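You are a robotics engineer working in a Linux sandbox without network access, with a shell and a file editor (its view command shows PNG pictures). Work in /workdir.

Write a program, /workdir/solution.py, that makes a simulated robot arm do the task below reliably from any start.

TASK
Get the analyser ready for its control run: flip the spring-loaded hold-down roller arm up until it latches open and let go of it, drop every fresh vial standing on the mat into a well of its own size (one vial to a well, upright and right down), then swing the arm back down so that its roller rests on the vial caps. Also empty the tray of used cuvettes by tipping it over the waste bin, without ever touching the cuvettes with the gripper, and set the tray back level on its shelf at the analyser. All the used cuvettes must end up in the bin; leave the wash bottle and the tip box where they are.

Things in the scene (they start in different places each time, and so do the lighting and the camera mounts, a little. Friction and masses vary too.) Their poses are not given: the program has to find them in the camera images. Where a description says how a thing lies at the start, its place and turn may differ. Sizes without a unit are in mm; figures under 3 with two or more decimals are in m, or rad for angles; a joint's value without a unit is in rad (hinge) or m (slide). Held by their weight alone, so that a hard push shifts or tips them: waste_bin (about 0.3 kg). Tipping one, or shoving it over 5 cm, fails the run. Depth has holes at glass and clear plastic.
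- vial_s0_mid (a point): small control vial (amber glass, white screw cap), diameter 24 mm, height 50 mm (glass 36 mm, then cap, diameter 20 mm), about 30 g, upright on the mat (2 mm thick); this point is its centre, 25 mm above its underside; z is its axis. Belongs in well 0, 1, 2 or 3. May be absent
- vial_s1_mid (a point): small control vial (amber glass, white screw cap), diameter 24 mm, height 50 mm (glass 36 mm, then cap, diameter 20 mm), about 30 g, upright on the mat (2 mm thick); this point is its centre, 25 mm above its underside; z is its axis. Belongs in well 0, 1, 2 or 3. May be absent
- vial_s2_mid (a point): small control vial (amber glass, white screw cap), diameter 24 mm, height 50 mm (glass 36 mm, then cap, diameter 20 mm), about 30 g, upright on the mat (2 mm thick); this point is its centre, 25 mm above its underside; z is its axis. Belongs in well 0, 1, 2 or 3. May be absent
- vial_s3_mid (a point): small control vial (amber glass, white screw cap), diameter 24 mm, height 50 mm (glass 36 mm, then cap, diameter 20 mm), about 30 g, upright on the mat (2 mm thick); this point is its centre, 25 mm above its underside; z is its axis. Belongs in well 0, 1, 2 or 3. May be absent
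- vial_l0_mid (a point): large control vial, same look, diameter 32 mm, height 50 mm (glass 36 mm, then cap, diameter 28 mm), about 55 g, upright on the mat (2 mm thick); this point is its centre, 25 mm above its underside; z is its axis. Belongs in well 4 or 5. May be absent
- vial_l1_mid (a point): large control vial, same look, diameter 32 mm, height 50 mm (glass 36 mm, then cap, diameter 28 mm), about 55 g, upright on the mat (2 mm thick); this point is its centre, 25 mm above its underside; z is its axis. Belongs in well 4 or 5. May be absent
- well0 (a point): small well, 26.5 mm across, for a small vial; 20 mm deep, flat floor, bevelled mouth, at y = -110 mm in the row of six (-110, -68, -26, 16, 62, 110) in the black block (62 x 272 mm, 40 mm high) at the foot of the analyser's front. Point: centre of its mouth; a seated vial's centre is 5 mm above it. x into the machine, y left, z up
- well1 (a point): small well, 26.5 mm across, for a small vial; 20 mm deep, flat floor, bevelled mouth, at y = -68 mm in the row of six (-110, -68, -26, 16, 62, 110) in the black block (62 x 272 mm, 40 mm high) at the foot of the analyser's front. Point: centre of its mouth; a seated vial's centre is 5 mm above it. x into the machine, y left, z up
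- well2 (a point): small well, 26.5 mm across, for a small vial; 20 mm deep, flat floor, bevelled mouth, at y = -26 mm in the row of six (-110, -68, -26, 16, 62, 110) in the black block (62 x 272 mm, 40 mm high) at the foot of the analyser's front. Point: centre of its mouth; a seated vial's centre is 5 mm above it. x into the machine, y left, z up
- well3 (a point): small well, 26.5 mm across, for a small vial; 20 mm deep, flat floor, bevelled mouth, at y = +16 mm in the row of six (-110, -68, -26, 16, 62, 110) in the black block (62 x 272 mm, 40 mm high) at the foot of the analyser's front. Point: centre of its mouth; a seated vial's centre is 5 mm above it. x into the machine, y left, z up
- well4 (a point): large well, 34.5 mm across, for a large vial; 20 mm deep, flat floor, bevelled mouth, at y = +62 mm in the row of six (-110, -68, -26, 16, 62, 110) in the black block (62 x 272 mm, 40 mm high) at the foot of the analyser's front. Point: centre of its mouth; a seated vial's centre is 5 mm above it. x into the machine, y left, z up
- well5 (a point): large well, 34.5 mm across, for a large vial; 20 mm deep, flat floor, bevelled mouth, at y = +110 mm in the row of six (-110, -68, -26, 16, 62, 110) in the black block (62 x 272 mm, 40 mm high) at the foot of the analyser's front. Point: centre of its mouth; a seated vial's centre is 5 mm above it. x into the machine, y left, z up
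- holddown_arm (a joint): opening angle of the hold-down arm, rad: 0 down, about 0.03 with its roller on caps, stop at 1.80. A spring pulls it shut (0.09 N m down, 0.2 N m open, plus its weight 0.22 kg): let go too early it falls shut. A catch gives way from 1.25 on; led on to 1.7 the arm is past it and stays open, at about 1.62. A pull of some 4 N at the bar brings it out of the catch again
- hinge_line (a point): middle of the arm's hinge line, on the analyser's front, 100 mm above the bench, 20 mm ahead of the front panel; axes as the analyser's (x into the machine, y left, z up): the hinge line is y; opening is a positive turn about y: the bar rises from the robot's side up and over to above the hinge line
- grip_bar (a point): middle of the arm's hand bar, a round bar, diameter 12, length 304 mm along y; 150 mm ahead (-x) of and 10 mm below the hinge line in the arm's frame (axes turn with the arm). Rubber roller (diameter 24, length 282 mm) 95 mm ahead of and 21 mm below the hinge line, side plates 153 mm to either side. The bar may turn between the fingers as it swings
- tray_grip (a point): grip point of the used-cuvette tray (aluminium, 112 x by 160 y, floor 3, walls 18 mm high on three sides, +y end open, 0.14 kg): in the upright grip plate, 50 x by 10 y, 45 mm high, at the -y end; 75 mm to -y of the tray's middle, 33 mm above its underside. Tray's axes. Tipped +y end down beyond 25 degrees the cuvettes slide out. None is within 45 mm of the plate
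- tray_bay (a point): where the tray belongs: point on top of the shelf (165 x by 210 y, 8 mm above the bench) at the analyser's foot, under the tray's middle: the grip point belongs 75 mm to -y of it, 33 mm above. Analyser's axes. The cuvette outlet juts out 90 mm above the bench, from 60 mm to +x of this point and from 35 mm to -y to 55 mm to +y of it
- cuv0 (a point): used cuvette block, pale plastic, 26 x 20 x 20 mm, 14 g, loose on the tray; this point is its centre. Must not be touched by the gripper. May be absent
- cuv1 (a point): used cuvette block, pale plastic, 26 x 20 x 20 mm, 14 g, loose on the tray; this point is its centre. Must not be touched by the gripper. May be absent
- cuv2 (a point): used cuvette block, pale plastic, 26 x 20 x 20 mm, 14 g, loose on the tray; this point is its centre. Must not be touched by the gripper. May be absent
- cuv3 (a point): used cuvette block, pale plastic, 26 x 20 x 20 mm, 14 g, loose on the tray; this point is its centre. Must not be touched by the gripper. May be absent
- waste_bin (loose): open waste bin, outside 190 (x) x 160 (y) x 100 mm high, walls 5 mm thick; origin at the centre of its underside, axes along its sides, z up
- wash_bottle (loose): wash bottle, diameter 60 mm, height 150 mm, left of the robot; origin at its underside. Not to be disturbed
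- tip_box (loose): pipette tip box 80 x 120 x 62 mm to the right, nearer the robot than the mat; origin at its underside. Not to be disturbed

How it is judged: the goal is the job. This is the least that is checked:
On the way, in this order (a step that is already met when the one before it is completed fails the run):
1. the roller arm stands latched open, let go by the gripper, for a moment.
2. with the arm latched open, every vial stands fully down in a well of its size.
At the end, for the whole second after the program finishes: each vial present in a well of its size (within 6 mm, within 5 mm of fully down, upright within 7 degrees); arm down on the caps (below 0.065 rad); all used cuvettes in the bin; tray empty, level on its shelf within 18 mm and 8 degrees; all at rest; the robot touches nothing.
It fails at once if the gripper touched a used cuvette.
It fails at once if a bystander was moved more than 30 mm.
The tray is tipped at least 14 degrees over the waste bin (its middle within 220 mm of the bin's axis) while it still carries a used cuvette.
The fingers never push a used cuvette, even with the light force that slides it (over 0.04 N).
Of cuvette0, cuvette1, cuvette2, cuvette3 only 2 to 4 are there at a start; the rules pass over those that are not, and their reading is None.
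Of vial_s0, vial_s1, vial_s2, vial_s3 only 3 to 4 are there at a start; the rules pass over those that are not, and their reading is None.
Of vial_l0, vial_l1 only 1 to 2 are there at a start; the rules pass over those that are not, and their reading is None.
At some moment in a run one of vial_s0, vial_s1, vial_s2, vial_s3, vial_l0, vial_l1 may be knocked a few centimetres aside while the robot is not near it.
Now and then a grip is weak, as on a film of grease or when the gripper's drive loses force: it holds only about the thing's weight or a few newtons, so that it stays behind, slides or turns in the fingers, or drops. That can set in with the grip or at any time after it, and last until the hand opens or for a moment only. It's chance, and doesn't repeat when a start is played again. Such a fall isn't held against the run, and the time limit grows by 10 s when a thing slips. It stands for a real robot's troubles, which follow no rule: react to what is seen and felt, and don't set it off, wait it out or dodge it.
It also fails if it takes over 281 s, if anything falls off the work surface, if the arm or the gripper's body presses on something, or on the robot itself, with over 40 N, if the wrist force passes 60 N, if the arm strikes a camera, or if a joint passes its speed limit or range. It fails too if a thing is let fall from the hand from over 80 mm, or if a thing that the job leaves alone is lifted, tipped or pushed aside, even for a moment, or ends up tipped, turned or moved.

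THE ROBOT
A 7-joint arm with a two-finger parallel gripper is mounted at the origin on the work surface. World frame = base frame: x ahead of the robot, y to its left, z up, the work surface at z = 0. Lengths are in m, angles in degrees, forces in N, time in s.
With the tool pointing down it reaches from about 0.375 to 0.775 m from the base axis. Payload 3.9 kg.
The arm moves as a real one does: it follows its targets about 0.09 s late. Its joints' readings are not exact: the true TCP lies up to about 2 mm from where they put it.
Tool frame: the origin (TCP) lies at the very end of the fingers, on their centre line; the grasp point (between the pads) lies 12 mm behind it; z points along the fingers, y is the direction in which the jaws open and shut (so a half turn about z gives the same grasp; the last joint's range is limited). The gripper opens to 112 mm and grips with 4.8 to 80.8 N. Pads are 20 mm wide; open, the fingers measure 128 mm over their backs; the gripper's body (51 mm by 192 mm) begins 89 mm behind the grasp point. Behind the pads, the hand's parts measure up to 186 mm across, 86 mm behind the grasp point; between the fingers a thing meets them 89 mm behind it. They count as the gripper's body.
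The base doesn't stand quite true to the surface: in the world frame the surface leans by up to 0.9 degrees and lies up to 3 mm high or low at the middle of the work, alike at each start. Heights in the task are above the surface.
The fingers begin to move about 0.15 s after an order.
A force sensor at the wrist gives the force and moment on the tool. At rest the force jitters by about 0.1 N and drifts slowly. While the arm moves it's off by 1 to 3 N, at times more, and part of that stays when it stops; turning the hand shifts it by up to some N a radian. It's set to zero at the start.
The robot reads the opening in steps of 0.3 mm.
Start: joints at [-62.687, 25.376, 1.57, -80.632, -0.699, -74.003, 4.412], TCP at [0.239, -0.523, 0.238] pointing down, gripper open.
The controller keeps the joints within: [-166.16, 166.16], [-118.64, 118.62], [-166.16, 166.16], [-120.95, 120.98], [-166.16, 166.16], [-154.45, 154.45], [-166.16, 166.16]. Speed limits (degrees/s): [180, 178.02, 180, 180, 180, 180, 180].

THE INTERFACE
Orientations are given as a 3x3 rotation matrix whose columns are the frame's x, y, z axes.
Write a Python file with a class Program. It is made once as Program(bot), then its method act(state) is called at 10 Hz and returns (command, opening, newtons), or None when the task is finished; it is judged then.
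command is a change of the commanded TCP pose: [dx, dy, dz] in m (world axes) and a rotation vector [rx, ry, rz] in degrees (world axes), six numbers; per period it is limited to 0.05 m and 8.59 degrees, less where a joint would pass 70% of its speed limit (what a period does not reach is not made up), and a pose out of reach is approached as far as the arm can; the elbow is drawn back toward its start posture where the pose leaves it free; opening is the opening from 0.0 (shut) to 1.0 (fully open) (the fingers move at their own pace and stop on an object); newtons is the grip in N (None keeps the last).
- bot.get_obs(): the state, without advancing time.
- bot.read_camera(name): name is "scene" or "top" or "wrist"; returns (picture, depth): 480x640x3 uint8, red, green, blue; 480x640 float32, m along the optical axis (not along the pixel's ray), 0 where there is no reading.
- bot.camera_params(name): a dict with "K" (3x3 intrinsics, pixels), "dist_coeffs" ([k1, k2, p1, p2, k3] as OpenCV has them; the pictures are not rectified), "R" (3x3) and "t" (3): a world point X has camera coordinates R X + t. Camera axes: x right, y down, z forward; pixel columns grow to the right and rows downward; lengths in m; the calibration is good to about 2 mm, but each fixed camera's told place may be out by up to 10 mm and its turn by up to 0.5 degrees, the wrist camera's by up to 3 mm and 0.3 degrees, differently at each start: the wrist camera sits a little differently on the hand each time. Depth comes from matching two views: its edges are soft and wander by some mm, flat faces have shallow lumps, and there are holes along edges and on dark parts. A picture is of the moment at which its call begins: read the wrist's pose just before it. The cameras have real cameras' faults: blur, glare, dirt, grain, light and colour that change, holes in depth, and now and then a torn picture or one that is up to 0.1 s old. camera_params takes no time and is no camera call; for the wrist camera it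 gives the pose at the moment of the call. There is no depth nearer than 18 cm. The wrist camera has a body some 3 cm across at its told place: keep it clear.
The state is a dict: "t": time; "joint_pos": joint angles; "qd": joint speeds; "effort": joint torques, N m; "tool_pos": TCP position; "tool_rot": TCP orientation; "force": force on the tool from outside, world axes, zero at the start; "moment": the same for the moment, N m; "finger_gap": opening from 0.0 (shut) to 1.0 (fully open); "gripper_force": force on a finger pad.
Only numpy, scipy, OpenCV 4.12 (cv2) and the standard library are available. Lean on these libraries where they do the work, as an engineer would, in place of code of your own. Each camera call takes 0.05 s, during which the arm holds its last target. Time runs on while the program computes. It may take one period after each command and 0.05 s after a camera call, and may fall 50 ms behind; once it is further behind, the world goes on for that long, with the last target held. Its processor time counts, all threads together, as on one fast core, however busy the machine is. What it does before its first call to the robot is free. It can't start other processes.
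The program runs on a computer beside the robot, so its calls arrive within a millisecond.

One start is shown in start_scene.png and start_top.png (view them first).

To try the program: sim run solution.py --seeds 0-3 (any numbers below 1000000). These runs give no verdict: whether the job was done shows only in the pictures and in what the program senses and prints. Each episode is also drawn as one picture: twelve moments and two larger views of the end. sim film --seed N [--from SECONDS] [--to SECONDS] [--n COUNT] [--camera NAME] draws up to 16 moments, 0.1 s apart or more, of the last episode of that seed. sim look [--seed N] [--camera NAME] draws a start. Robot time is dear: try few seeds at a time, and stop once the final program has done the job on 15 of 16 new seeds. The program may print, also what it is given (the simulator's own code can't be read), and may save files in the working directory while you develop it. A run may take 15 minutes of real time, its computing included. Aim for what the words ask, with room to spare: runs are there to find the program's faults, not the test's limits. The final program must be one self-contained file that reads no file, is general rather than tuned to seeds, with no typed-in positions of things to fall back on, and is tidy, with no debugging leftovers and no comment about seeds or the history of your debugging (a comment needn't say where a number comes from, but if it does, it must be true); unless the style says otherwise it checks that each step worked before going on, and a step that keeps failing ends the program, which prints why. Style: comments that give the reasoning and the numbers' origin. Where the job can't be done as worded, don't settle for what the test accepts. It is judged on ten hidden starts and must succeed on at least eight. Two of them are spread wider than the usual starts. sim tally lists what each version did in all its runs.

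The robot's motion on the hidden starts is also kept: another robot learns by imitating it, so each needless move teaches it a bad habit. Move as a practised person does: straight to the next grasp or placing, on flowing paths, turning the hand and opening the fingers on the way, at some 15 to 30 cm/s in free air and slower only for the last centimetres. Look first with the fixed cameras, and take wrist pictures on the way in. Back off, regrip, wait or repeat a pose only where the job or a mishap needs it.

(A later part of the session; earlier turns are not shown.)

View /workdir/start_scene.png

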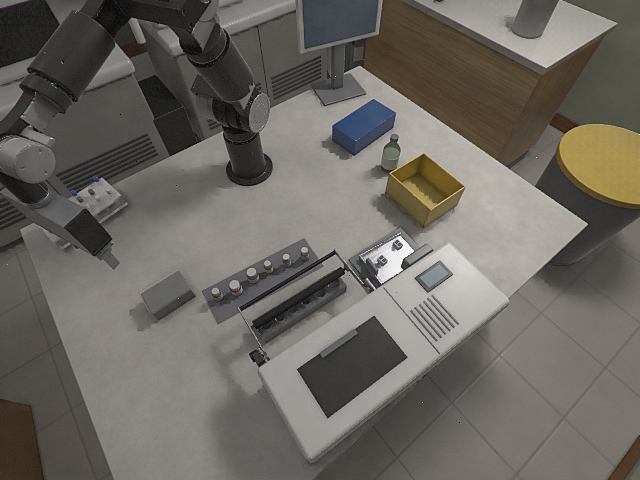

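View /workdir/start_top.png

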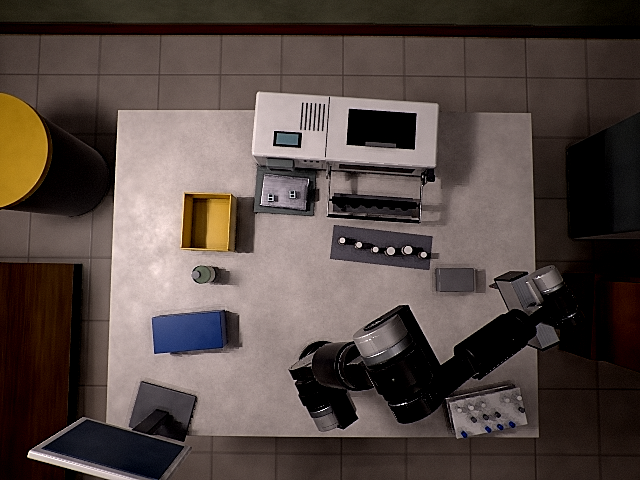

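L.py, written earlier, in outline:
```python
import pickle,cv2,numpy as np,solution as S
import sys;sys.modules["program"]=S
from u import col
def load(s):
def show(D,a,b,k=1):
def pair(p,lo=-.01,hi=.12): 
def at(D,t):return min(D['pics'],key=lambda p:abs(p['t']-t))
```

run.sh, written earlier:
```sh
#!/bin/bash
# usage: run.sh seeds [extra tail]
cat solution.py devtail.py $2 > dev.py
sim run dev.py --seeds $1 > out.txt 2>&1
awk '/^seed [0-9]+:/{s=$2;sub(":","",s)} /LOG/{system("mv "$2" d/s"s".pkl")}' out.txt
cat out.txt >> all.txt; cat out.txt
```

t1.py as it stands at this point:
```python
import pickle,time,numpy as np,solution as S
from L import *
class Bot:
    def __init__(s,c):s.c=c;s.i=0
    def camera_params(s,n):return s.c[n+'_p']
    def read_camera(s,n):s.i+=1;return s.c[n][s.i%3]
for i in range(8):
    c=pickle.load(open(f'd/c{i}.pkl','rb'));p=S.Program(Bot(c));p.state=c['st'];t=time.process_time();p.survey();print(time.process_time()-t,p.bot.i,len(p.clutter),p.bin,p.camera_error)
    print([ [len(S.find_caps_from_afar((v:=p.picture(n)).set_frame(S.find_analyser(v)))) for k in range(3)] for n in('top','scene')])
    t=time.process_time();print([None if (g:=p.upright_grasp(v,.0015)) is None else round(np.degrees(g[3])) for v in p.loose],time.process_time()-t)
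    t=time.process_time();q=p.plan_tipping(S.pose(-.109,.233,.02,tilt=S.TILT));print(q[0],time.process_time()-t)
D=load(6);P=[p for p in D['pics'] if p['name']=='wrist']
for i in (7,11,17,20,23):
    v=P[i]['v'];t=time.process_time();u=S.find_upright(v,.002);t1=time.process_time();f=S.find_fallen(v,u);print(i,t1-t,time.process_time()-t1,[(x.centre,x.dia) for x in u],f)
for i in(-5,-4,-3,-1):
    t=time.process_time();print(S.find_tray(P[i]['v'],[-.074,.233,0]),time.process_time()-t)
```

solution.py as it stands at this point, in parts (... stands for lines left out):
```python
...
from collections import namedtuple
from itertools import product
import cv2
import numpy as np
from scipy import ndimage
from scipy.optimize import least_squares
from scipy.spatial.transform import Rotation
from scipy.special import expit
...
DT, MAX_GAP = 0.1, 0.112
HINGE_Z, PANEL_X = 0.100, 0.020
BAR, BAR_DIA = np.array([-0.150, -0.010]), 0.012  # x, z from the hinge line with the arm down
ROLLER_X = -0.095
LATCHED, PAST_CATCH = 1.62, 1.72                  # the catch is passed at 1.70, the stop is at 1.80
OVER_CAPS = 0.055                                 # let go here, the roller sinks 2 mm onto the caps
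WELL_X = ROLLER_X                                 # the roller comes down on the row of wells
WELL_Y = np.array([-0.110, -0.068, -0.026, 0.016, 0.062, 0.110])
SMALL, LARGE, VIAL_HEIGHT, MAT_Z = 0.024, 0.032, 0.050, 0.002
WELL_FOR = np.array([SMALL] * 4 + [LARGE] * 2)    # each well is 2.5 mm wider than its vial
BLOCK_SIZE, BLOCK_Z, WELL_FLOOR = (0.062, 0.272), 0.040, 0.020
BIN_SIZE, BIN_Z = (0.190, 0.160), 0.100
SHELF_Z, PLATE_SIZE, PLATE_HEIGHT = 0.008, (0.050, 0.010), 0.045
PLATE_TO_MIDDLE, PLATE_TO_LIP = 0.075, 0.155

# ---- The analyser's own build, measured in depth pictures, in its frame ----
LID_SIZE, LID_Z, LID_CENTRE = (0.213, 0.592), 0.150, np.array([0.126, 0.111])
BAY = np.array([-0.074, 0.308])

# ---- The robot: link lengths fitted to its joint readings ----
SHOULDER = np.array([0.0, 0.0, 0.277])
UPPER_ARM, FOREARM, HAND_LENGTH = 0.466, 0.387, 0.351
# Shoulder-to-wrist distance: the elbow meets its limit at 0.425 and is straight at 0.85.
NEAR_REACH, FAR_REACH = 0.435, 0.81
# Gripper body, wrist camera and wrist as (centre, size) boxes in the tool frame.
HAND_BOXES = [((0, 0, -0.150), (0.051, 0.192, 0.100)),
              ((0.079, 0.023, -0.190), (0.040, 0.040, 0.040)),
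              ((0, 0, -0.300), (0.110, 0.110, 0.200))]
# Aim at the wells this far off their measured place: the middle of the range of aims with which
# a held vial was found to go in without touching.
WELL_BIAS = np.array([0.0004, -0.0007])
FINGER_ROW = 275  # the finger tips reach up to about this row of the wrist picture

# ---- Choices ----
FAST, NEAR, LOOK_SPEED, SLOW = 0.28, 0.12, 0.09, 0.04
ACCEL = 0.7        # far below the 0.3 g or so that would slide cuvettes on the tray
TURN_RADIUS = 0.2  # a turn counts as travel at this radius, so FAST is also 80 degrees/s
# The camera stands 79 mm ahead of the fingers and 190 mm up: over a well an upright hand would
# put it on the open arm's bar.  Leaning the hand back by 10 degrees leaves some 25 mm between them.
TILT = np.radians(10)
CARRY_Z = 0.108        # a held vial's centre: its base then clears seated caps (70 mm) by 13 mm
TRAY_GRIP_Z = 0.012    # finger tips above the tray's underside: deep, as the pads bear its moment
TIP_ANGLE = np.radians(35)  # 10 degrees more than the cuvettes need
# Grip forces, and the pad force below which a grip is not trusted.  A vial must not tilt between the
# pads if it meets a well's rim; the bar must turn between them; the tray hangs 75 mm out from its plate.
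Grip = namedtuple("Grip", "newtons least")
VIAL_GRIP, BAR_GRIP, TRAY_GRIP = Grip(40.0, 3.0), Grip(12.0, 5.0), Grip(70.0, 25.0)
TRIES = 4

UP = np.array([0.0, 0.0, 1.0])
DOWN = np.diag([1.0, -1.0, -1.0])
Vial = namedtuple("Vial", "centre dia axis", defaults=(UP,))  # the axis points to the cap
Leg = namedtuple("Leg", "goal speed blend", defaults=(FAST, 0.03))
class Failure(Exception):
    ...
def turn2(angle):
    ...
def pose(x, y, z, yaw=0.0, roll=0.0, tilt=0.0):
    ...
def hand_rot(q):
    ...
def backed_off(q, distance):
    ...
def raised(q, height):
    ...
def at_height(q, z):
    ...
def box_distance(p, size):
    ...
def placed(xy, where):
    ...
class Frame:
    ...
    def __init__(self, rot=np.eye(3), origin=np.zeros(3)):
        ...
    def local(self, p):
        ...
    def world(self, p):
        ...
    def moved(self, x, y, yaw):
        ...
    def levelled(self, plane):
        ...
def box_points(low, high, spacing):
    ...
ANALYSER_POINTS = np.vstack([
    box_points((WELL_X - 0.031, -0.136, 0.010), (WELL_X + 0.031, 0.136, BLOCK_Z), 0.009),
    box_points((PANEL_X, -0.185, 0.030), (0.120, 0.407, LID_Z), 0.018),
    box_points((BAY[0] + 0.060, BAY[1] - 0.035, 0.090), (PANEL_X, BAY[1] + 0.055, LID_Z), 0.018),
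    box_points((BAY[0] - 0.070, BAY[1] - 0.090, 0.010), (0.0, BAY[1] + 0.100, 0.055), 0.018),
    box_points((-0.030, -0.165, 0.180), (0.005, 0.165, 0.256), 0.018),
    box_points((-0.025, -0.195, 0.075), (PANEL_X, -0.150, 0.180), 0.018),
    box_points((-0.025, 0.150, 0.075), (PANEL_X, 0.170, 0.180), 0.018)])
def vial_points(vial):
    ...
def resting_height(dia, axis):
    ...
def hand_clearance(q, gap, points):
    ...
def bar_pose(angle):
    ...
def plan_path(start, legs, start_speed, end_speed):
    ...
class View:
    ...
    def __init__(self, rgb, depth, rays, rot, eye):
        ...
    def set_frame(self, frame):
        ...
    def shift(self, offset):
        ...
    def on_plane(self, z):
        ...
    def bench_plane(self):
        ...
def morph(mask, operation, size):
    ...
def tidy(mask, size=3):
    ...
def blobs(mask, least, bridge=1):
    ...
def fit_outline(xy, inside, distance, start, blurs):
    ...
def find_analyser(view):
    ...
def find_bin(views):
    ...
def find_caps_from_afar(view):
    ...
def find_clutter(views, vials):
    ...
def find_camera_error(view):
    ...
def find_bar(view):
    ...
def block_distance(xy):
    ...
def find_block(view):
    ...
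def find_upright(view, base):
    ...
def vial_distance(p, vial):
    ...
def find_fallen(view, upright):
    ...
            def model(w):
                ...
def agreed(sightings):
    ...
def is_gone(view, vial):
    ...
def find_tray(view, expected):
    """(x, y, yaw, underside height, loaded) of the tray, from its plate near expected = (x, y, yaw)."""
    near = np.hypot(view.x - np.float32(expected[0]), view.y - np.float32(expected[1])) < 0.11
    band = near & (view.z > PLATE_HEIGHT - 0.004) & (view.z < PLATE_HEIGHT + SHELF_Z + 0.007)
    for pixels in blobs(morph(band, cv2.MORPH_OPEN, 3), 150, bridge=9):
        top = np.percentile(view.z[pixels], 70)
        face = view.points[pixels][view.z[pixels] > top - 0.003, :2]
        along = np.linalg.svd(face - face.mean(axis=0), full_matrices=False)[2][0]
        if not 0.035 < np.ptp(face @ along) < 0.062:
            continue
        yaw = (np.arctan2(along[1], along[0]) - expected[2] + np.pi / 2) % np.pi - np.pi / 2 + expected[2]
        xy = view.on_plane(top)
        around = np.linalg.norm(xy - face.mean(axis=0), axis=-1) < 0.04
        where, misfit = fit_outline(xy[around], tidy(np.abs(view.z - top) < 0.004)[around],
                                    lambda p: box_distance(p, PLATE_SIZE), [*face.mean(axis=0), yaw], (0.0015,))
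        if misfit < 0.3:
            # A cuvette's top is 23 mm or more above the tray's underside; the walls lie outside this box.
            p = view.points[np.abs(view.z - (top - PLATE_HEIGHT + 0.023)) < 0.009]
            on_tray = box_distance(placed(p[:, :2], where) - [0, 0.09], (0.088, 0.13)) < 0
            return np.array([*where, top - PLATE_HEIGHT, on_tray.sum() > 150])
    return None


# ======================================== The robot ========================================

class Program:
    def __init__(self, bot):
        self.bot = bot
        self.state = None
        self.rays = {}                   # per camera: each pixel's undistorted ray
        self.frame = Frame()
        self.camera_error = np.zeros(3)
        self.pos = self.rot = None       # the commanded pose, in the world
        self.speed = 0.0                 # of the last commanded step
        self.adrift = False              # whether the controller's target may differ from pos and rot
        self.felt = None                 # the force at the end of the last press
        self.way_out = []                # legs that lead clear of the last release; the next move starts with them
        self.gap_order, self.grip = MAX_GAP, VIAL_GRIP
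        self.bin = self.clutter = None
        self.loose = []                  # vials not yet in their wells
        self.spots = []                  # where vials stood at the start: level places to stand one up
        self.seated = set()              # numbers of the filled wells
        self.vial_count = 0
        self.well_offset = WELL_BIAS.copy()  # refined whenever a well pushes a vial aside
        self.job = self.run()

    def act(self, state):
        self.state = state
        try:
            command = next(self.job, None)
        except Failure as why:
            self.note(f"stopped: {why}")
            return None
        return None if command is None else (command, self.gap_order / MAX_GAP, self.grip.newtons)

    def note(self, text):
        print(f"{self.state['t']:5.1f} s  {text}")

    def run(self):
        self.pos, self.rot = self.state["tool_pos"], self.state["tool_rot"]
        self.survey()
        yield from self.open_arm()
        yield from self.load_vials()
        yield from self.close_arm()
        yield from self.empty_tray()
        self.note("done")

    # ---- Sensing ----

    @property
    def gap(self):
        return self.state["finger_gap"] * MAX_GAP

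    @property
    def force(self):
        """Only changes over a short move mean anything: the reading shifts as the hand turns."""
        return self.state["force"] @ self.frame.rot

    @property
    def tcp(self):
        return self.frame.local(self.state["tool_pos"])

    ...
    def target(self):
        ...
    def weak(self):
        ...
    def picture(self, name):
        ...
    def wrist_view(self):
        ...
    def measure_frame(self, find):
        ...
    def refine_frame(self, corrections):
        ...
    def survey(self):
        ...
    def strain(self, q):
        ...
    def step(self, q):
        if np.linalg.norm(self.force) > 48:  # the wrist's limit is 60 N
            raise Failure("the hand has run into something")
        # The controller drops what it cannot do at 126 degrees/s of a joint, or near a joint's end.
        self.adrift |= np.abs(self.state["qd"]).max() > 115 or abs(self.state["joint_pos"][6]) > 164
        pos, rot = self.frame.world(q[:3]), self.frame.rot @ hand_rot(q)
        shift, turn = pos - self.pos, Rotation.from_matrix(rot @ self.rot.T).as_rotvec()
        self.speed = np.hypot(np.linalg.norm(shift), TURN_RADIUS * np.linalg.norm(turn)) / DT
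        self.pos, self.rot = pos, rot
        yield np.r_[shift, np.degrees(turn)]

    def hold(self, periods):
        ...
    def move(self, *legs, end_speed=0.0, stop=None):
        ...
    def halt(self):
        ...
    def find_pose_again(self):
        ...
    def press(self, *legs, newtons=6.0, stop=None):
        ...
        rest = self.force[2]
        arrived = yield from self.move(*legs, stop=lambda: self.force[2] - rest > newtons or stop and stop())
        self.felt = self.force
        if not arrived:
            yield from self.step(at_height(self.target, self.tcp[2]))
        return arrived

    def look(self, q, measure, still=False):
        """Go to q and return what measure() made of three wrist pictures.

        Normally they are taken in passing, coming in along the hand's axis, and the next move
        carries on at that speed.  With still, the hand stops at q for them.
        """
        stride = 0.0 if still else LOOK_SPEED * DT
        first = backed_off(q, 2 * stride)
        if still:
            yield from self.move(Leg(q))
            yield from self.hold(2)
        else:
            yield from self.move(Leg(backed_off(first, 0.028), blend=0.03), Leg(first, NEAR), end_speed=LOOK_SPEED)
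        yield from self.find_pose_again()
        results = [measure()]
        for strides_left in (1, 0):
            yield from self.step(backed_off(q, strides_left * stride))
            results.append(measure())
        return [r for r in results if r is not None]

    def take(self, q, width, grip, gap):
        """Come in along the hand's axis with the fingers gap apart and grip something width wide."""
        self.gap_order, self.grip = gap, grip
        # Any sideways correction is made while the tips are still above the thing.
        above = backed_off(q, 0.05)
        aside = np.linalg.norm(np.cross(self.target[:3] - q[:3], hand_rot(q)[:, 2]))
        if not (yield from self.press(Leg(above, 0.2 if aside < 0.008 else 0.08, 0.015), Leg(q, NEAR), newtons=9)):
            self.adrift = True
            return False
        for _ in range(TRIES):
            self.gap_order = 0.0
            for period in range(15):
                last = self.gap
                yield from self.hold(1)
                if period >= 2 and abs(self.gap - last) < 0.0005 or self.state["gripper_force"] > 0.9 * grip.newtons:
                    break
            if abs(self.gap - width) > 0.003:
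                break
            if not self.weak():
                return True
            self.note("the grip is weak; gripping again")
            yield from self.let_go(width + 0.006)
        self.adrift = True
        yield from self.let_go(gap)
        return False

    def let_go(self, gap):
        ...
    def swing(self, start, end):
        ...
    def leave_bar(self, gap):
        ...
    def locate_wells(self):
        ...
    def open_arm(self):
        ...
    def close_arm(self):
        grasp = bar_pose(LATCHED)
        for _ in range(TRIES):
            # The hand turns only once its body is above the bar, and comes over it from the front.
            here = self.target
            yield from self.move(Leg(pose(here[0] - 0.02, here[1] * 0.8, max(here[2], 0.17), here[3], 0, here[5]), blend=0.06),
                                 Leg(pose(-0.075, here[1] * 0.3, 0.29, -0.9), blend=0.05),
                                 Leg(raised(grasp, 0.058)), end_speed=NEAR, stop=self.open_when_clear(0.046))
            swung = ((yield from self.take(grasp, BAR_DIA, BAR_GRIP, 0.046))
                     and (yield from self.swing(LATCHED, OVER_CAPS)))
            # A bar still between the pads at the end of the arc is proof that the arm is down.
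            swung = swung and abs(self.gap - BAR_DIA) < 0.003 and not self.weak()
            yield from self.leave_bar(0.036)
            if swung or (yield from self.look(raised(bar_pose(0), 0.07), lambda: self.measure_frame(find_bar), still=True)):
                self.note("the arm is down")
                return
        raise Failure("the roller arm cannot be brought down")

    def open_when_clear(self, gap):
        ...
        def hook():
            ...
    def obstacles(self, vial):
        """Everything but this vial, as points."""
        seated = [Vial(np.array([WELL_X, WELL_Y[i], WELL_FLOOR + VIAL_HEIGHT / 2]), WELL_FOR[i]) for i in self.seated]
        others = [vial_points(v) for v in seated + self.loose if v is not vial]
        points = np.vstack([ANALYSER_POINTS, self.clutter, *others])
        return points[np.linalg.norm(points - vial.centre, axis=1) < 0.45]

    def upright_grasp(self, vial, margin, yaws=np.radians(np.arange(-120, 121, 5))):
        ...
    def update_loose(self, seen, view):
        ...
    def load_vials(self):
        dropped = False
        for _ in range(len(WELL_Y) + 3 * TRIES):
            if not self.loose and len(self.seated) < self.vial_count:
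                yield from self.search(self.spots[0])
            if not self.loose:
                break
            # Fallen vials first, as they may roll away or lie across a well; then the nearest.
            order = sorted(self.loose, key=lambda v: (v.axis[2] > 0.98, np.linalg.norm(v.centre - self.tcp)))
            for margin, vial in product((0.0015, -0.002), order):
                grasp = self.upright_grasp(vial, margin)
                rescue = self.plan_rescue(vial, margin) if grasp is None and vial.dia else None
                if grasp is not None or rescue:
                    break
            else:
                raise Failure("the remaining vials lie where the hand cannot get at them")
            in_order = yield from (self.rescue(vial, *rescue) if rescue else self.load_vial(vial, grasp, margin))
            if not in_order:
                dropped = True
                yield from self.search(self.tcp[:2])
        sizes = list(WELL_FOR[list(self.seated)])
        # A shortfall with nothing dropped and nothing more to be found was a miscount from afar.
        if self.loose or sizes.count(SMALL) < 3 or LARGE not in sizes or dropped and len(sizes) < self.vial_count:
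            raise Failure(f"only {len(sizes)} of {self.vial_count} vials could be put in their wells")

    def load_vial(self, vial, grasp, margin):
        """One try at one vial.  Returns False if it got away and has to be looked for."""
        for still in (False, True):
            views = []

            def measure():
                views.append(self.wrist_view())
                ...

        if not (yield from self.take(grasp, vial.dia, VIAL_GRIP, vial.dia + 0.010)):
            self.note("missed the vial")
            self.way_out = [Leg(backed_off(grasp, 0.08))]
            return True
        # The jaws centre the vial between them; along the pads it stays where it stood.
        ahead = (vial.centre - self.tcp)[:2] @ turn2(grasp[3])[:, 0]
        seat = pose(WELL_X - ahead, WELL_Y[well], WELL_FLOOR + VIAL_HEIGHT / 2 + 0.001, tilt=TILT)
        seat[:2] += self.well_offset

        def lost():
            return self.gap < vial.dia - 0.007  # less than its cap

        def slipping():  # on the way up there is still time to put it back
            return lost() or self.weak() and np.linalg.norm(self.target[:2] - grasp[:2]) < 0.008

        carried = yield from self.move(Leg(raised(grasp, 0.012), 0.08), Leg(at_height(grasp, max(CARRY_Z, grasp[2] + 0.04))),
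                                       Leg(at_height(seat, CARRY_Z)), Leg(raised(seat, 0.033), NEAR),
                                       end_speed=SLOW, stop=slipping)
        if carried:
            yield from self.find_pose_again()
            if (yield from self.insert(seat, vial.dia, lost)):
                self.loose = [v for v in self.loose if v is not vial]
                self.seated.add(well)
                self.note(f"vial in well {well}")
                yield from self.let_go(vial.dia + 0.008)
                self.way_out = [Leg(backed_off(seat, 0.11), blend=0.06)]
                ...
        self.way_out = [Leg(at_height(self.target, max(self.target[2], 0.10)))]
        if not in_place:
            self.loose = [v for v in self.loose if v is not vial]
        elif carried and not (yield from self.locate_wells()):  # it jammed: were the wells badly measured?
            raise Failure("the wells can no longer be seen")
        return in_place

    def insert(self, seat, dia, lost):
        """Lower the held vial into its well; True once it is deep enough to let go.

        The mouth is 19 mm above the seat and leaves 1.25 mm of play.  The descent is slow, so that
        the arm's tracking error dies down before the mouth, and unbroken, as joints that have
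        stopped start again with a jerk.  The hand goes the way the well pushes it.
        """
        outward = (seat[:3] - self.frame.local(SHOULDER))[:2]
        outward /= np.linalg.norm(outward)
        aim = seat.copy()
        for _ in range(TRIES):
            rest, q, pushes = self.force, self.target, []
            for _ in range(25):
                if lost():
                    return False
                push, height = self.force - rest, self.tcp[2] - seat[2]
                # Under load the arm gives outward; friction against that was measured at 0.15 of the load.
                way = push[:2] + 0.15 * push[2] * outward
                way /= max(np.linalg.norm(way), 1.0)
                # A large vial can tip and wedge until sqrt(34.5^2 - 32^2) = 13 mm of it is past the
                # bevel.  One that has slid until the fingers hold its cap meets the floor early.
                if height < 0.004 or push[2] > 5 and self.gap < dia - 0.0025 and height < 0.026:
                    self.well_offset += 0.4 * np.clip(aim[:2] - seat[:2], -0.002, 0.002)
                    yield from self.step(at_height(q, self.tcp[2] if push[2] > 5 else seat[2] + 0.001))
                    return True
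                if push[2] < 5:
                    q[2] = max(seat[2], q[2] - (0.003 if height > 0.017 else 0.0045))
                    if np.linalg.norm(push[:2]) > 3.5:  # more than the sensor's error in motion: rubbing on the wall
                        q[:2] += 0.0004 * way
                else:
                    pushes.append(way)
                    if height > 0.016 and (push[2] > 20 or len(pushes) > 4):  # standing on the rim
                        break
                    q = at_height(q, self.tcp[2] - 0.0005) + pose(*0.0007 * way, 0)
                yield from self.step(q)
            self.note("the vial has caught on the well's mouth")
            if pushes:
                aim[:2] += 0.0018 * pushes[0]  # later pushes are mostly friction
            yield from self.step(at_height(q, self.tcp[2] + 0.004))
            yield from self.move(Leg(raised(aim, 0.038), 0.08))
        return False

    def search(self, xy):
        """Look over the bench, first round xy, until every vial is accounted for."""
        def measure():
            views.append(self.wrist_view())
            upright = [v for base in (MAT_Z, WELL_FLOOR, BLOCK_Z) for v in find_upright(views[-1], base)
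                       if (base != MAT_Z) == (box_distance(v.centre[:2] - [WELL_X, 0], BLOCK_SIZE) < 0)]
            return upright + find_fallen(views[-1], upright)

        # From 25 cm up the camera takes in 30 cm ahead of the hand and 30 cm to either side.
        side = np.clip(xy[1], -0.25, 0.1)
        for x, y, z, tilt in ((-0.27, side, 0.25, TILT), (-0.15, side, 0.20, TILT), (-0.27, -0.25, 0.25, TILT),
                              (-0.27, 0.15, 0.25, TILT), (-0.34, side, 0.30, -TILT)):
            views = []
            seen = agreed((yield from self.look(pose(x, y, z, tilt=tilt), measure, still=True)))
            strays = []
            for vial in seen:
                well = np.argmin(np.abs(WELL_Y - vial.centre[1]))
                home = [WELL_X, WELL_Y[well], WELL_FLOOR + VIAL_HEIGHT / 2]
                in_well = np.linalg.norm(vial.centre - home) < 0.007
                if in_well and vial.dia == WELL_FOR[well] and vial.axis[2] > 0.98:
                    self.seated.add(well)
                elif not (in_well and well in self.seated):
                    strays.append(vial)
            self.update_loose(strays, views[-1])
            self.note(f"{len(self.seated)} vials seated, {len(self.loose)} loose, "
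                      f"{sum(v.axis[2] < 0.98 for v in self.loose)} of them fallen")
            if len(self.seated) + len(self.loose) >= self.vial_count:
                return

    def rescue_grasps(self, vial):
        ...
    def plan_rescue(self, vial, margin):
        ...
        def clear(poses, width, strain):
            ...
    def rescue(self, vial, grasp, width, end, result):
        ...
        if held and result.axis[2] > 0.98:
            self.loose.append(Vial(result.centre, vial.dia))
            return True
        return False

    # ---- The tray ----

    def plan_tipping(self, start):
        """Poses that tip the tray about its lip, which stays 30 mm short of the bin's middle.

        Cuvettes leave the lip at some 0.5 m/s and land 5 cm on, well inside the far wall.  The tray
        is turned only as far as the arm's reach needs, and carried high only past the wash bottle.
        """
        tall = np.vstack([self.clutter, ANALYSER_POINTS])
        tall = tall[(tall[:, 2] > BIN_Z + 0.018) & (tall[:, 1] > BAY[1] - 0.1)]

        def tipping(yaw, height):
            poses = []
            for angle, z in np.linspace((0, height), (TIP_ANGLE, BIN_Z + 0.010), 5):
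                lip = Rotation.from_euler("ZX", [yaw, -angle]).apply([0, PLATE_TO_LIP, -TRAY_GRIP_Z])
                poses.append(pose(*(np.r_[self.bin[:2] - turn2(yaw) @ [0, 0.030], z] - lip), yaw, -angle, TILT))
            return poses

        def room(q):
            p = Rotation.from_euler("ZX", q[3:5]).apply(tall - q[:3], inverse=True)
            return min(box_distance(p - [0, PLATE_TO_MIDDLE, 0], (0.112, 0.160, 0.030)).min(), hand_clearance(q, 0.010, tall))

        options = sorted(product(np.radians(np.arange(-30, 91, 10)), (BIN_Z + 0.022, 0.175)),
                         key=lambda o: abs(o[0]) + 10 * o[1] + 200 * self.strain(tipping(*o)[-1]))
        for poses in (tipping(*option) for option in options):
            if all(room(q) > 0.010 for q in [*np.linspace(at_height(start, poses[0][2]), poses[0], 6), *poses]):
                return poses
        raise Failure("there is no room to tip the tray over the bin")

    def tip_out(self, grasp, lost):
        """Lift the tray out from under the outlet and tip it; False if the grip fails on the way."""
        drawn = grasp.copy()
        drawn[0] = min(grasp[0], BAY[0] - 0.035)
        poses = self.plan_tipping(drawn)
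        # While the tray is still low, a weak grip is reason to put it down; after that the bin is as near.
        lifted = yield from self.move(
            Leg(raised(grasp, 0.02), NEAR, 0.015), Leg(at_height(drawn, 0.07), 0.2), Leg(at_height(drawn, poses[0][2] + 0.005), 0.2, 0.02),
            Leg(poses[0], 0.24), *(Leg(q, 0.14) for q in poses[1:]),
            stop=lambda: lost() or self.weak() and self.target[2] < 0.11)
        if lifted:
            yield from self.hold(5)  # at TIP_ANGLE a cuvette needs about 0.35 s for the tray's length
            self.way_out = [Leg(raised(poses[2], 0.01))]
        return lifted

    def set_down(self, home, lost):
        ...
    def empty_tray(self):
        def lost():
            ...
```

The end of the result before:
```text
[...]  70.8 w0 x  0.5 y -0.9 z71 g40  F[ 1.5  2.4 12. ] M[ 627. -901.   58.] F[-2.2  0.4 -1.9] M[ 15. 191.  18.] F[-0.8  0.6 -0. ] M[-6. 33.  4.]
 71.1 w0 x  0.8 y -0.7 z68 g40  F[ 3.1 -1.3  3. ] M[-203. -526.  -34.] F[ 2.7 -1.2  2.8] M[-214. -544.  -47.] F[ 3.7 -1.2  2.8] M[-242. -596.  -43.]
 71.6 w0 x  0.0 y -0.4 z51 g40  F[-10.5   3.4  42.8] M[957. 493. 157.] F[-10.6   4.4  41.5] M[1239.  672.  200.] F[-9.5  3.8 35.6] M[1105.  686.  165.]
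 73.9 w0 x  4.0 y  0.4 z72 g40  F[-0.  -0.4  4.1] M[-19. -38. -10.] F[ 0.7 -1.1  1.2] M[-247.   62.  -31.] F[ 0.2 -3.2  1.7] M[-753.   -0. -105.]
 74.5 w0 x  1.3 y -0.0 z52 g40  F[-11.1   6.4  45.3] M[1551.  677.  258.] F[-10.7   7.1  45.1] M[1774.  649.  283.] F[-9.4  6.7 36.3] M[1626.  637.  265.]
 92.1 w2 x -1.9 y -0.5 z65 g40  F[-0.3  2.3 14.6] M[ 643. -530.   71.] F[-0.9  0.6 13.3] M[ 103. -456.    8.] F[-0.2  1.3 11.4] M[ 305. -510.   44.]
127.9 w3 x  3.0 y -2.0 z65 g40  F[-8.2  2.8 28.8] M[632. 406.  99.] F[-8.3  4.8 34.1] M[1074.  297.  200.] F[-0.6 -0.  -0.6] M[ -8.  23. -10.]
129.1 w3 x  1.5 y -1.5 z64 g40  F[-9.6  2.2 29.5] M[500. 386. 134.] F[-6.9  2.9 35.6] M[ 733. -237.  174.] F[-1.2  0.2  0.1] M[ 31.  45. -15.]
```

```bash
cd /workdir && cat > e3.py <<'E'
exec(open('ed.py').read())
rep("Grip(40.0, 3.0)","Grip(25.0, 3.0)")
span("# Grip forces, and the pad","Grip = named",'''# Grip forces, and the pad force below which a grip is not trusted.  A vial that meets a well's rim
# should not tilt between the pads, yet slide before the wrist is overloaded; the bar must turn
# between them; the tray hangs 75 mm out from its plate.
''')
rep("SHOULDER = np.array([0.0, 0.0, 0.277])\n","SHOULDER = np.array([0.0, 0.0, 0.277])\n")
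rep("# Shoulder-to-wrist distance","SENSOR_TO_TCP = 0.228  # from the ratio of moment to force in sideways contacts\n# Shoulder-to-wrist distance")
span("    def insert(self","    def search(self",'''    def insert(self, seat, dia, lost):
        """Lower the held vial into its well; True once it is deep enough to let go.

        The mouth is 19 mm above the seat and leaves 1.25 mm of play.  The descent is slow, so that
        the arm's tracking error dies down before the mouth, and unbroken, as joints that have
        stopped start again with a jerk.  If the vial meets the rim, friction hides which way it is
        pushed, but the moment about its base shows which side touches; the hand moves away from that.
        """
        lever = SENSOR_TO_TCP * hand_rot(seat)[:, 2] - VIAL_HEIGHT / 2 * UP
        aim, rim = seat.copy(), None
        for _ in range(TRIES):
            rest, rest_moment, q, ways = self.force, self.moment, self.target, []
            for _ in range(25):
                if lost():
                    return False
                push, height = self.force - rest, self.tcp[2] - seat[2]
                # A large vial can tip and wedge until sqrt(34.5^2 - 32^2) = 13 mm of it is past the bevel.
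                # One that has slid in the fingers, perhaps as far as its cap, meets the floor early.
                floor = rim - 0.015 if rim else 0.026 if self.gap < dia - 0.0025 else 0.011
                if height < 0.004 or push[2] > 5 and height < floor:
                    self.well_offset += 0.4 * np.clip(q[:2] - seat[:2], -0.002, 0.002)
                    yield from self.step(at_height(q, self.tcp[2] if push[2] > 5 else seat[2] + 0.001))
                    return True
                if push[2] < 5:
                    q[2] = max(seat[2], q[2] - (0.0024 if 0.018 < height < 0.027 else 0.0035))
                    sideways = np.linalg.norm(push[:2])
                    if sideways > 3.5:  # more than the sensor's error in motion: rubbing on the wall
                        q[:2] += 0.0004 * push[:2] / sideways
                else:
                    rim = rim or height
                    moment = self.moment - rest_moment - np.cross(lever, push)
                    way = np.array([moment[1], -moment[0]]) / push[2]
                    ways.append(way / max(np.linalg.norm(way), dia / 3))
                    if len(ways) > 4 and height > rim - 0.002:
                        break
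                    # Rising 0.07 mm per newton above 12 N keeps the stiff arm's pressure light.
                    q = at_height(q, self.tcp[2] + 0.00007 * (push[2] - 12)) + pose(*0.0007 * ways[-1], 0)
                yield from self.step(q)
            self.note("the vial has caught on the well's mouth")
            if ways:
                aim[:2] += 0.002 * np.mean(ways[:3], axis=0)
            yield from self.move(Leg(raised(aim, 0.019 + (rim or 0.019)), 0.08))
        return False

''')
rep('''    @property
    def tcp(self):''','''    @property
    def moment(self):
        return self.state["moment"] @ self.frame.rot

    @property
    def tcp(self):''')
save()
E
python3 e3.py; ./run.sh 6,7 exp5.py; python3 ins.py 6 7
```

View /workdir/pics/film_35_7.png

```text
seed 6: ran (62.07 s, 0.12 s of it while the program computed)
  peaks (forces smoothed over 0.04 s; joint_speed as a share of its limit): {'wrist_N': 45.6, 'joint_speed': 0.53}
  printed:
    LOG d/r857796076.pkl
      0.0 s  found the analyser, the bin and 6 vials
      9.1 s  the arm is latched open
    ERR -2.2 0
     14.3 s  the vial has caught on the well's mouth
     15.8 s  the vial has caught on the well's mouth
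     17.3 s  the vial has caught on the well's mouth
     19.1 s  vial in well 1
    ERR 2.2 0
     24.9 s  the vial has caught on the well's mouth
     26.5 s  vial in well 0
    ERR 0 2.2
     33.0 s  vial in well 2
    ERR 0 -2.2
     39.8 s  vial in well 4
    ERR -3.2 1
     47.9 s  the vial has caught on the well's mouth
     50.0 s  vial in well 5
    ERR 3.2 -1
     57.4 s  the vial has caught on the well's mouth
     59.0 s  vial in well 3
     60.7 s  stopped: enough
seed 7: ran (59.0 s, 0.1 s of it while the program computed)
  peaks (forces smoothed over 0.04 s; joint_speed as a share of its limit): {'wrist_N': 26.95, 'joint_speed': 0.49}
  printed:
    LOG d/r857792605.pkl
      0.0 s  found the analyser, the bin and 6 vials
      9.0 s  the arm is latched open
    ERR -2.2 0
     14.4 s  the vial has caught on the well's mouth
     16.4 s  vial in well 4
    ERR 2.2 0
     22.1 s  the vial has caught on the well's mouth
     23.9 s  vial in well 1
    ERR 0 2.2
     29.5 s  the vial has caught on the well's mouth
     31.2 s  vial in well 0
    ERR 0 -2.2
     37.5 s  vial in well 5
    ERR -3.2 1
     44.1 s  the vial has caught on the well's mouth
     46.1 s  vial in well 2
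    ERR 3.2 -1
     52.8 s  the vial has caught on the well's mouth
     54.2 s  the vial has caught on the well's mouth
     56.0 s  vial in well 3
     57.6 s  stopped: enough
seed 6 drawn, picture: /workdir/pics/film_37_6.png
seed 7 drawn, picture: /workdir/pics/film_37_7.png
2 run
seed 6
 t 13.7 w1 yaw  45 ah  0.6 gz 27.1 trk x [1.3 1.  1.3 3.4] vial@mouth x  0.9 y -1.3 contact z69 F[-1.  0.  3.] end z49 x0.9 y-0.8
 t 23.9 w0 yaw  -0 ah  0.2 gz 27.0 trk x [1.5 1.2 0.6 0.4] vial@mouth x  3.0 y -0.7 contact z63 F[-9.  3. 27.] end z47 x0.4 y-1.3
 t 31.4 w2 yaw  -0 ah  0.2 gz 27.0 trk x [0.9 1.  0.7 0.4] vial@mouth x  0.8 y  1.6 contact z65 F[-4.  2. 21.] end z47 x-0.8 y-1.4
 t 38.7 w4 yaw  -0 ah -0.3 gz 26.9 trk x [0.9 0.9 0.5 0.3] vial@mouth x  0.7 y -3.1 clean end z47 x0.3 y-3.1
 t 46.9 w5 yaw -20 ah -0.1 gz 26.7 trk x [0.9 0.9 0.5 0.3] vial@mouth x -2.5 y -0.1 contact z63 F[ 0. -0. 16.] end z47 x1.9 y-1.5
 t 56.4 w3 yaw  -0 ah  0.2 gz 26.5 trk x [0.4 0.5 0.2 0.1] vial@mouth x  3.7 y -2.7 contact z63 F[-12.   5.  40.] end z47 x1.6 y-0.8
seed 7
 t 13.7 w4 yaw  50 ah  0.7 gz 27.0 trk x [1.1 0.9 0.6 1.3] vial@mouth x -1.0 y -1.1 contact z66 F[1. 1. 8.] end z47 x-0.6 y-1.2
 t 21.2 w1 yaw  10 ah  0.3 gz 27.0 trk x [1.5 1.1 0.6 1. ] vial@mouth x  2.9 y -1.2 contact z66 F[-5.  1. 21.] end z47 x-0.2 y-0.2
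 t 28.7 w0 yaw  -0 ah  0.2 gz 27.0 trk x [1.7 1.5 0.9 1. ] vial@mouth x  1.2 y  1.4 contact z66 F[-4.  2. 22.] end z46 x-0.6 y-0.5
 t 36.4 w5 yaw  -0 ah  0.3 gz 27.0 trk x [1.  1.  0.6 0.4] vial@mouth x  0.8 y -3.0 clean end z47 x0.5 y-2.9
 t 43.2 w2 yaw  -0 ah -0.5 gz 26.8 trk x [ 0.1  0.1 -0.2 -0.3] vial@mouth x -3.1 y -1.1 contact z65 F[ 0.  1. 11.] end z47 x-0.9 y-0.8
 t 51.9 w3 yaw  -0 ah -1.0 gz 26.8 trk x [0.3 0.4 0.1 0. ] vial@mouth x  3.6 y -3.1 contact z65 F[-9.  3. 28.] end z47 x-0.3 y-1.8
```

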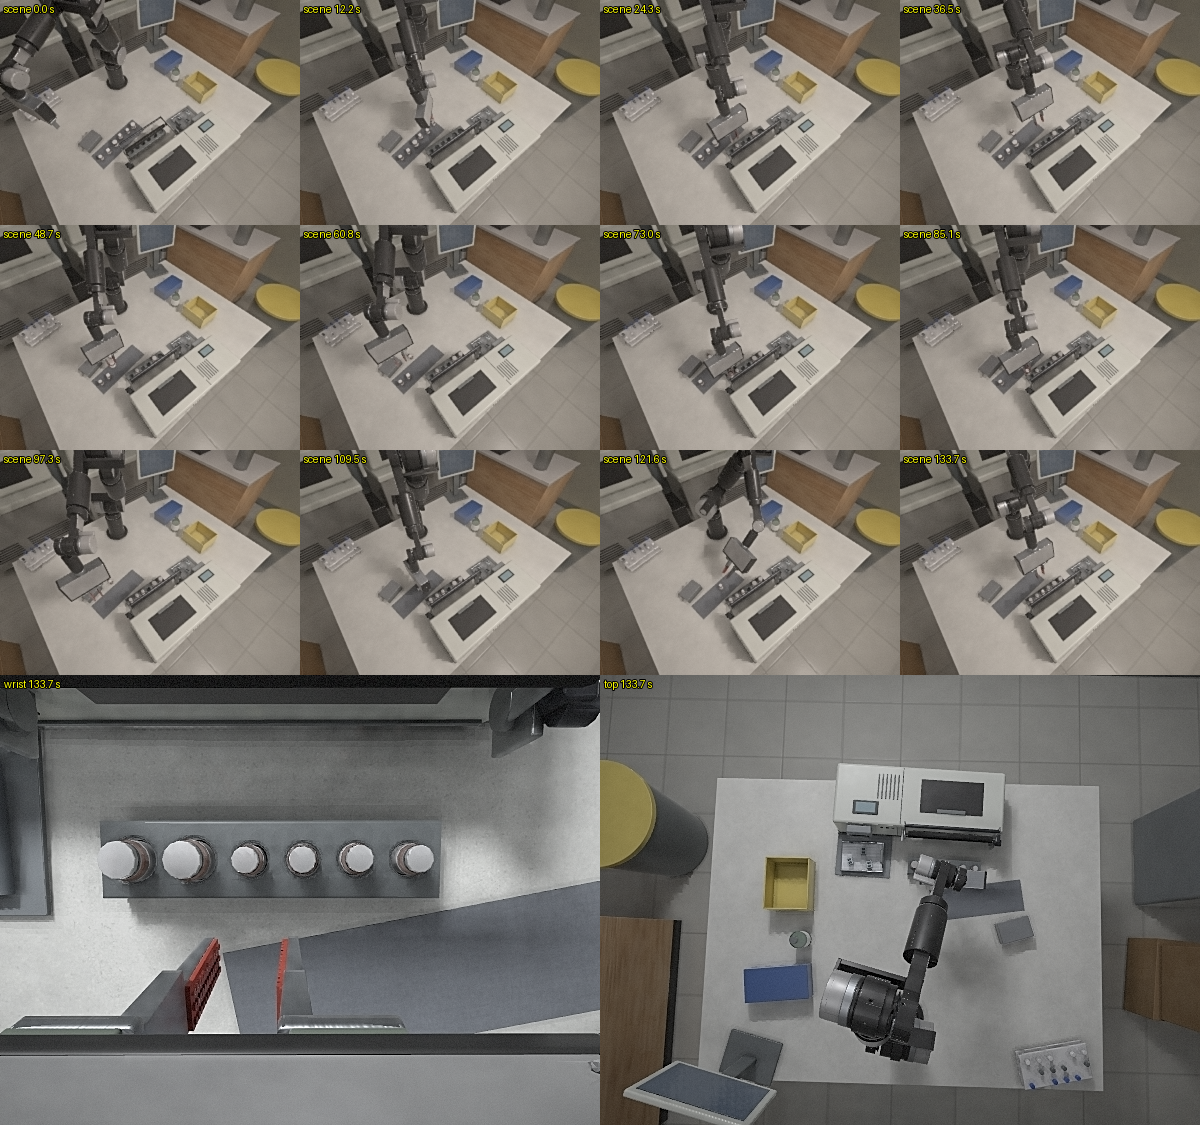

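```bash
cd /workdir && cat > e4.py <<'E'
exec(open('ed.py').read())
rep("[0.0004, -0.0007]","[0.0004, -0.0009]")
rep("self.force) > 48:","self.force) > 54:")
# look
span("    def look(self","    def take(self",'''    def look(self, q, measure, still=False, rising=False):
        """Go to q and return what measure() made of three wrist pictures.

        Normally they are taken in passing, coming in (or rising) along the hand's axis, and the
        next move carries on at that speed.  With still, the hand stops at q for them.
        """
        stride = 0.0 if still else LOOK_SPEED * DT * (-1 if rising else 1)
        if still:
            yield from self.move(Leg(q))
            yield from self.hold(2)
        else:
            yield from self.move(Leg(backed_off(q, 5 * stride)), Leg(backed_off(q, 2 * stride), NEAR), end_speed=LOOK_SPEED)
        yield from self.find_pose_again()
        results = [measure()]
        for strides_left in (1, 0):
            yield from self.step(backed_off(q, strides_left * stride))
            results.append(measure())
        return [r for r in results if r is not None]

''')
rep('''            yield from self.move(Leg(pose(here[0] - 0.02, here[1] * 0.8, max(here[2], 0.17), here[3], 0, here[5]), blend=0.06),
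                                 Leg(pose(-0.075, here[1] * 0.3, 0.29, -0.9), blend=0.05),''',
'''            yield from self.move(Leg(at_height(here, max(here[2] + 0.01, 0.17))),
                                 Leg(pose(-0.075, here[1] * 0.4, 0.29, -0.9), blend=0.05),''')
rep('''        seated = [Vial(np.array([WELL_X, WELL_Y[i], WELL_FLOOR + VIAL_HEIGHT / 2]), WELL_FOR[i]) for i in self.seated]
''','''        seated = [Vial(SEATS[i], WELL_FOR[i]) for i in self.seated]
''')
rep("BIN_SIZE, BIN_Z = ","SEATS = np.array([[WELL_X, y, WELL_FLOOR + VIAL_HEIGHT / 2] for y in WELL_Y])  # seated vials' centres\nBIN_SIZE, BIN_Z = ")
rep('''        seat = pose(WELL_X - ahead, WELL_Y[well], WELL_FLOOR + VIAL_HEIGHT / 2 + 0.001, tilt=TILT)
''','''        seat = pose(*SEATS[well] + [-ahead, 0, 0.001], tilt=TILT)
''')
rep("self.way_out = [Leg(backed_off(seat, 0.11), blend=0.06)]","self.way_out = [Leg(backed_off(seat, 0.11), blend=0.06) if self.loose else Leg(backed_off(seat, 0.06))]")
rep('''            if not self.loose and len(self.seated) < self.vial_count:
''','''            if not self.loose and not (yield from self.check_wells()):
                dropped = True
            if not self.loose and len(self.seated) < self.vial_count:
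''')
rep('''    def load_vial(self, vial''','''    def check_wells(self):
        """On the way up to the bar, see that each filled well has a cap right over it at the seated height."""
        above = pose(WELL_X - 0.035, np.clip(self.target[1], -0.04, 0.06), 0.19, tilt=TILT)
        pictures = yield from self.look(above, lambda: find_upright(self.wrist_view(), WELL_FLOOR), rising=True)
        unseated = {well for well in self.seated
                    if all(np.linalg.norm(vial.centre - SEATS[well]) > 0.006 for seen in pictures for vial in seen)}
        if unseated:
            self.note("a vial does not stand properly in its well")
            self.seated -= unseated
        return not unseated

    def load_vial(self, vial''')
span("                home = [WELL_X, WELL_Y[well]","            self.update_loose(strays",'''                off_seat = np.linalg.norm(vial.centre - SEATS[well])
                if off_seat < 0.007 and vial.dia == WELL_FOR[well] and vial.axis[2] > 0.98:
                    self.seated.add(well)
                elif off_seat >= 0.007 or well not in self.seated:
                    strays.append(vial)
                    if off_seat < 0.020:  # too near to be another vial: this well's own is askew
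                        self.seated.discard(well)
''')
span("    def plan_tipping(self","        def room(q)",'''    def plan_tipping(self, start):
        """Poses that tip the tray with its lip 15 mm short of the bin's middle.

        The lip dips into the bin as far as leaves 14 mm over the rim, so that the cuvettes fall
        only some 6 cm and cannot fly past.  The tray is turned only as far as the arm's reach
        needs, and carried high only past the wash bottle.
        """
        tall = np.vstack([self.clutter, ANALYSER_POINTS])
        tall = tall[(tall[:, 2] > BIN_Z + 0.018) & (tall[:, 1] > BAY[1] - 0.1)]
        top = box_points((-BIN_SIZE[0] / 2, -BIN_SIZE[1] / 2, BIN_Z), (BIN_SIZE[0] / 2, BIN_SIZE[1] / 2, BIN_Z), 0.005)
        rim = Frame().moved(*self.bin).world(top[box_distance(top[:, :2], BIN_SIZE) > -0.006])

        def tipping(yaw, height):
            poses = []
            for angle in np.linspace(0, TIP_ANGLE, 5):
                lip = Frame(Rotation.from_euler("ZX", [yaw, -angle]).as_matrix(), np.r_[self.bin[:2] - turn2(yaw) @ [0, 0.015], 0])
                x, y, z = lip.local(rim).T
                under_tray = (np.abs(x) < TRAY_SIZE[0] / 2 + 0.014) & (y < -BIN_Z * np.sin(angle))
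                lift = (z[under_tray].max() + 0.014) / np.cos(angle) if angle else height
                poses.append(raised(pose(*lip.world(np.array([0, -PLATE_TO_LIP, TRAY_GRIP_Z])), yaw, -angle, TILT), lift))
            return poses

''')
rep("(0.112, 0.160, 0.030)","(*TRAY_SIZE, 0.030)")
rep("PLATE_TO_MIDDLE, PLATE_TO_LIP = 0.075, 0.155","TRAY_SIZE, PLATE_TO_MIDDLE, PLATE_TO_LIP = (0.112, 0.160), 0.075, 0.155")
rep("[Leg(raised(poses[2], 0.01))]","[Leg(raised(poses[2], 0.03), blend=0.02)]  # the lip out of the bin first")
save()
E
python3 e4.py; cat > t2.py <<'E'
import pickle,time,numpy as np,solution as S
from L import *
from scipy.spatial.transform import Rotation as R
exec(open('t1.py').read().split('for i in range(8)')[0])
for i in range(8):
    c=pickle.load(open(f'd/c{i}.pkl','rb'));p=S.Program(Bot(c));p.state=c['st'];p.survey()
    for dy in (0,.5):
        p.bin[2]+=dy
        t=time.process_time();st=S.pose(-.109,.233,.02,tilt=S.TILT);P=p.plan_tipping(st);t=time.process_time()-t
        lip=lambda q:q[:3]+R.from_euler('ZX',q[3:5]).apply([0,.155,-.012])
        top=S.box_points((-.095,-.08,.1),(.095,.08,.1),.002);rim=S.Frame().moved(*p.bin).world(top[S.box_distance(top[:,:2],S.BIN_SIZE)>-.005])
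        cl=lambda q:S.box_distance(R.from_euler('ZX',q[3:5]).apply(rim-q[:3],inverse=True)-[0,.075,-.003],(.112,.16,.018)).min()
        L_=S.Leg;a=S.plan_path(st,[L_(S.at_height(st,.07),.2),L_(S.at_height(st,P[0][2]+.005),.2,.02),L_(P[0],.24),*(L_(q,.14) for q in P[1:])],0,0)
        b=S.plan_path(P[-1],[L_(S.raised(P[2],.03),blend=.02),L_(S.at_height(st,.15),blend=.025),L_(S.at_height(st,.08))],0,0)
        print(i,round(t,2),p.bin,round(np.degrees(P[0][3])),[round(lip(q)[2]*1e3) for q in P],'in %.1f out %.1f'%(1e3*min(map(cl,a)),1e3*min(map(cl,b))),'strain',p.strain(P[-1]))
E
python3 t2.py | grep -v found
```

```text
0 0.03 [-0.2962  0.6112  0.1165] 0 [122, 106, 98, 90, 80] in 14.5 out 16.5 strain 0.0
0 0.02 [-0.2962  0.6112  0.6165] 0 [122, 110, 106, 102, 97] in 16.0 out 19.6 strain 0.0
1 0.03 [-0.2515  0.5287  0.0617] 0 [122, 106, 97, 88, 78] in 14.3 out 15.9 strain 0.0
1 0.03 [-0.2515  0.5287  0.5617] 0 [122, 109, 105, 100, 95] in 15.6 out 18.5 strain 0.0
2 0.02 [-0.2738  0.6045 -0.0704] 0 [122, 106, 97, 88, 78] in 14.3 out 16.1 strain 0.0
2 0.02 [-0.2738  0.6045  0.4296] 0 [122, 109, 103, 98, 92] in 15.5 out 18.5 strain 0.0
3 0.03 [-0.0743  0.527   0.0392] -10 [122, 107, 100, 92, 84] in 14.7 out 16.9 strain 0.0
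3 0.03 [-0.0743  0.527   0.5392] -10 [122, 110, 107, 104, 100] in 16.4 out 20.3 strain 0.0
4 0.03 [-0.1492  0.5744 -0.0542] 0 [122, 105, 97, 88, 78] in 14.3 out 16.1 strain 0.0
4 0.02 [-0.1492  0.5744  0.4458] 0 [122, 109, 104, 98, 93] in 15.5 out 18.8 strain 0.0
5 0.02 [-0.2704  0.5756 -0.1218] 0 [122, 106, 98, 90, 81] in 14.6 out 16.6 strain 0.0
5 0.02 [-0.2704  0.5756  0.3782] 0 [122, 108, 102, 96, 89] in 15.1 out 17.6 strain 0.0
6 0.03 [-0.1764  0.6194  0.0029] 0 [122, 105, 96, 86, 75] in 14.2 out 15.7 strain 0.0
6 0.03 [-0.1764  0.6194  0.5029] 0 [122, 109, 104, 99, 94] in 15.6 out 18.7 strain 0.0
7 0.02 [-0.1972  0.5665  0.0267] 0 [122, 105, 96, 87, 76] in 14.2 out 15.9 strain 0.0
7 0.02 [-0.1972  0.5665  0.5267] 0 [122, 109, 105, 100, 95] in 15.8 out 19.2 strain 0.0
```

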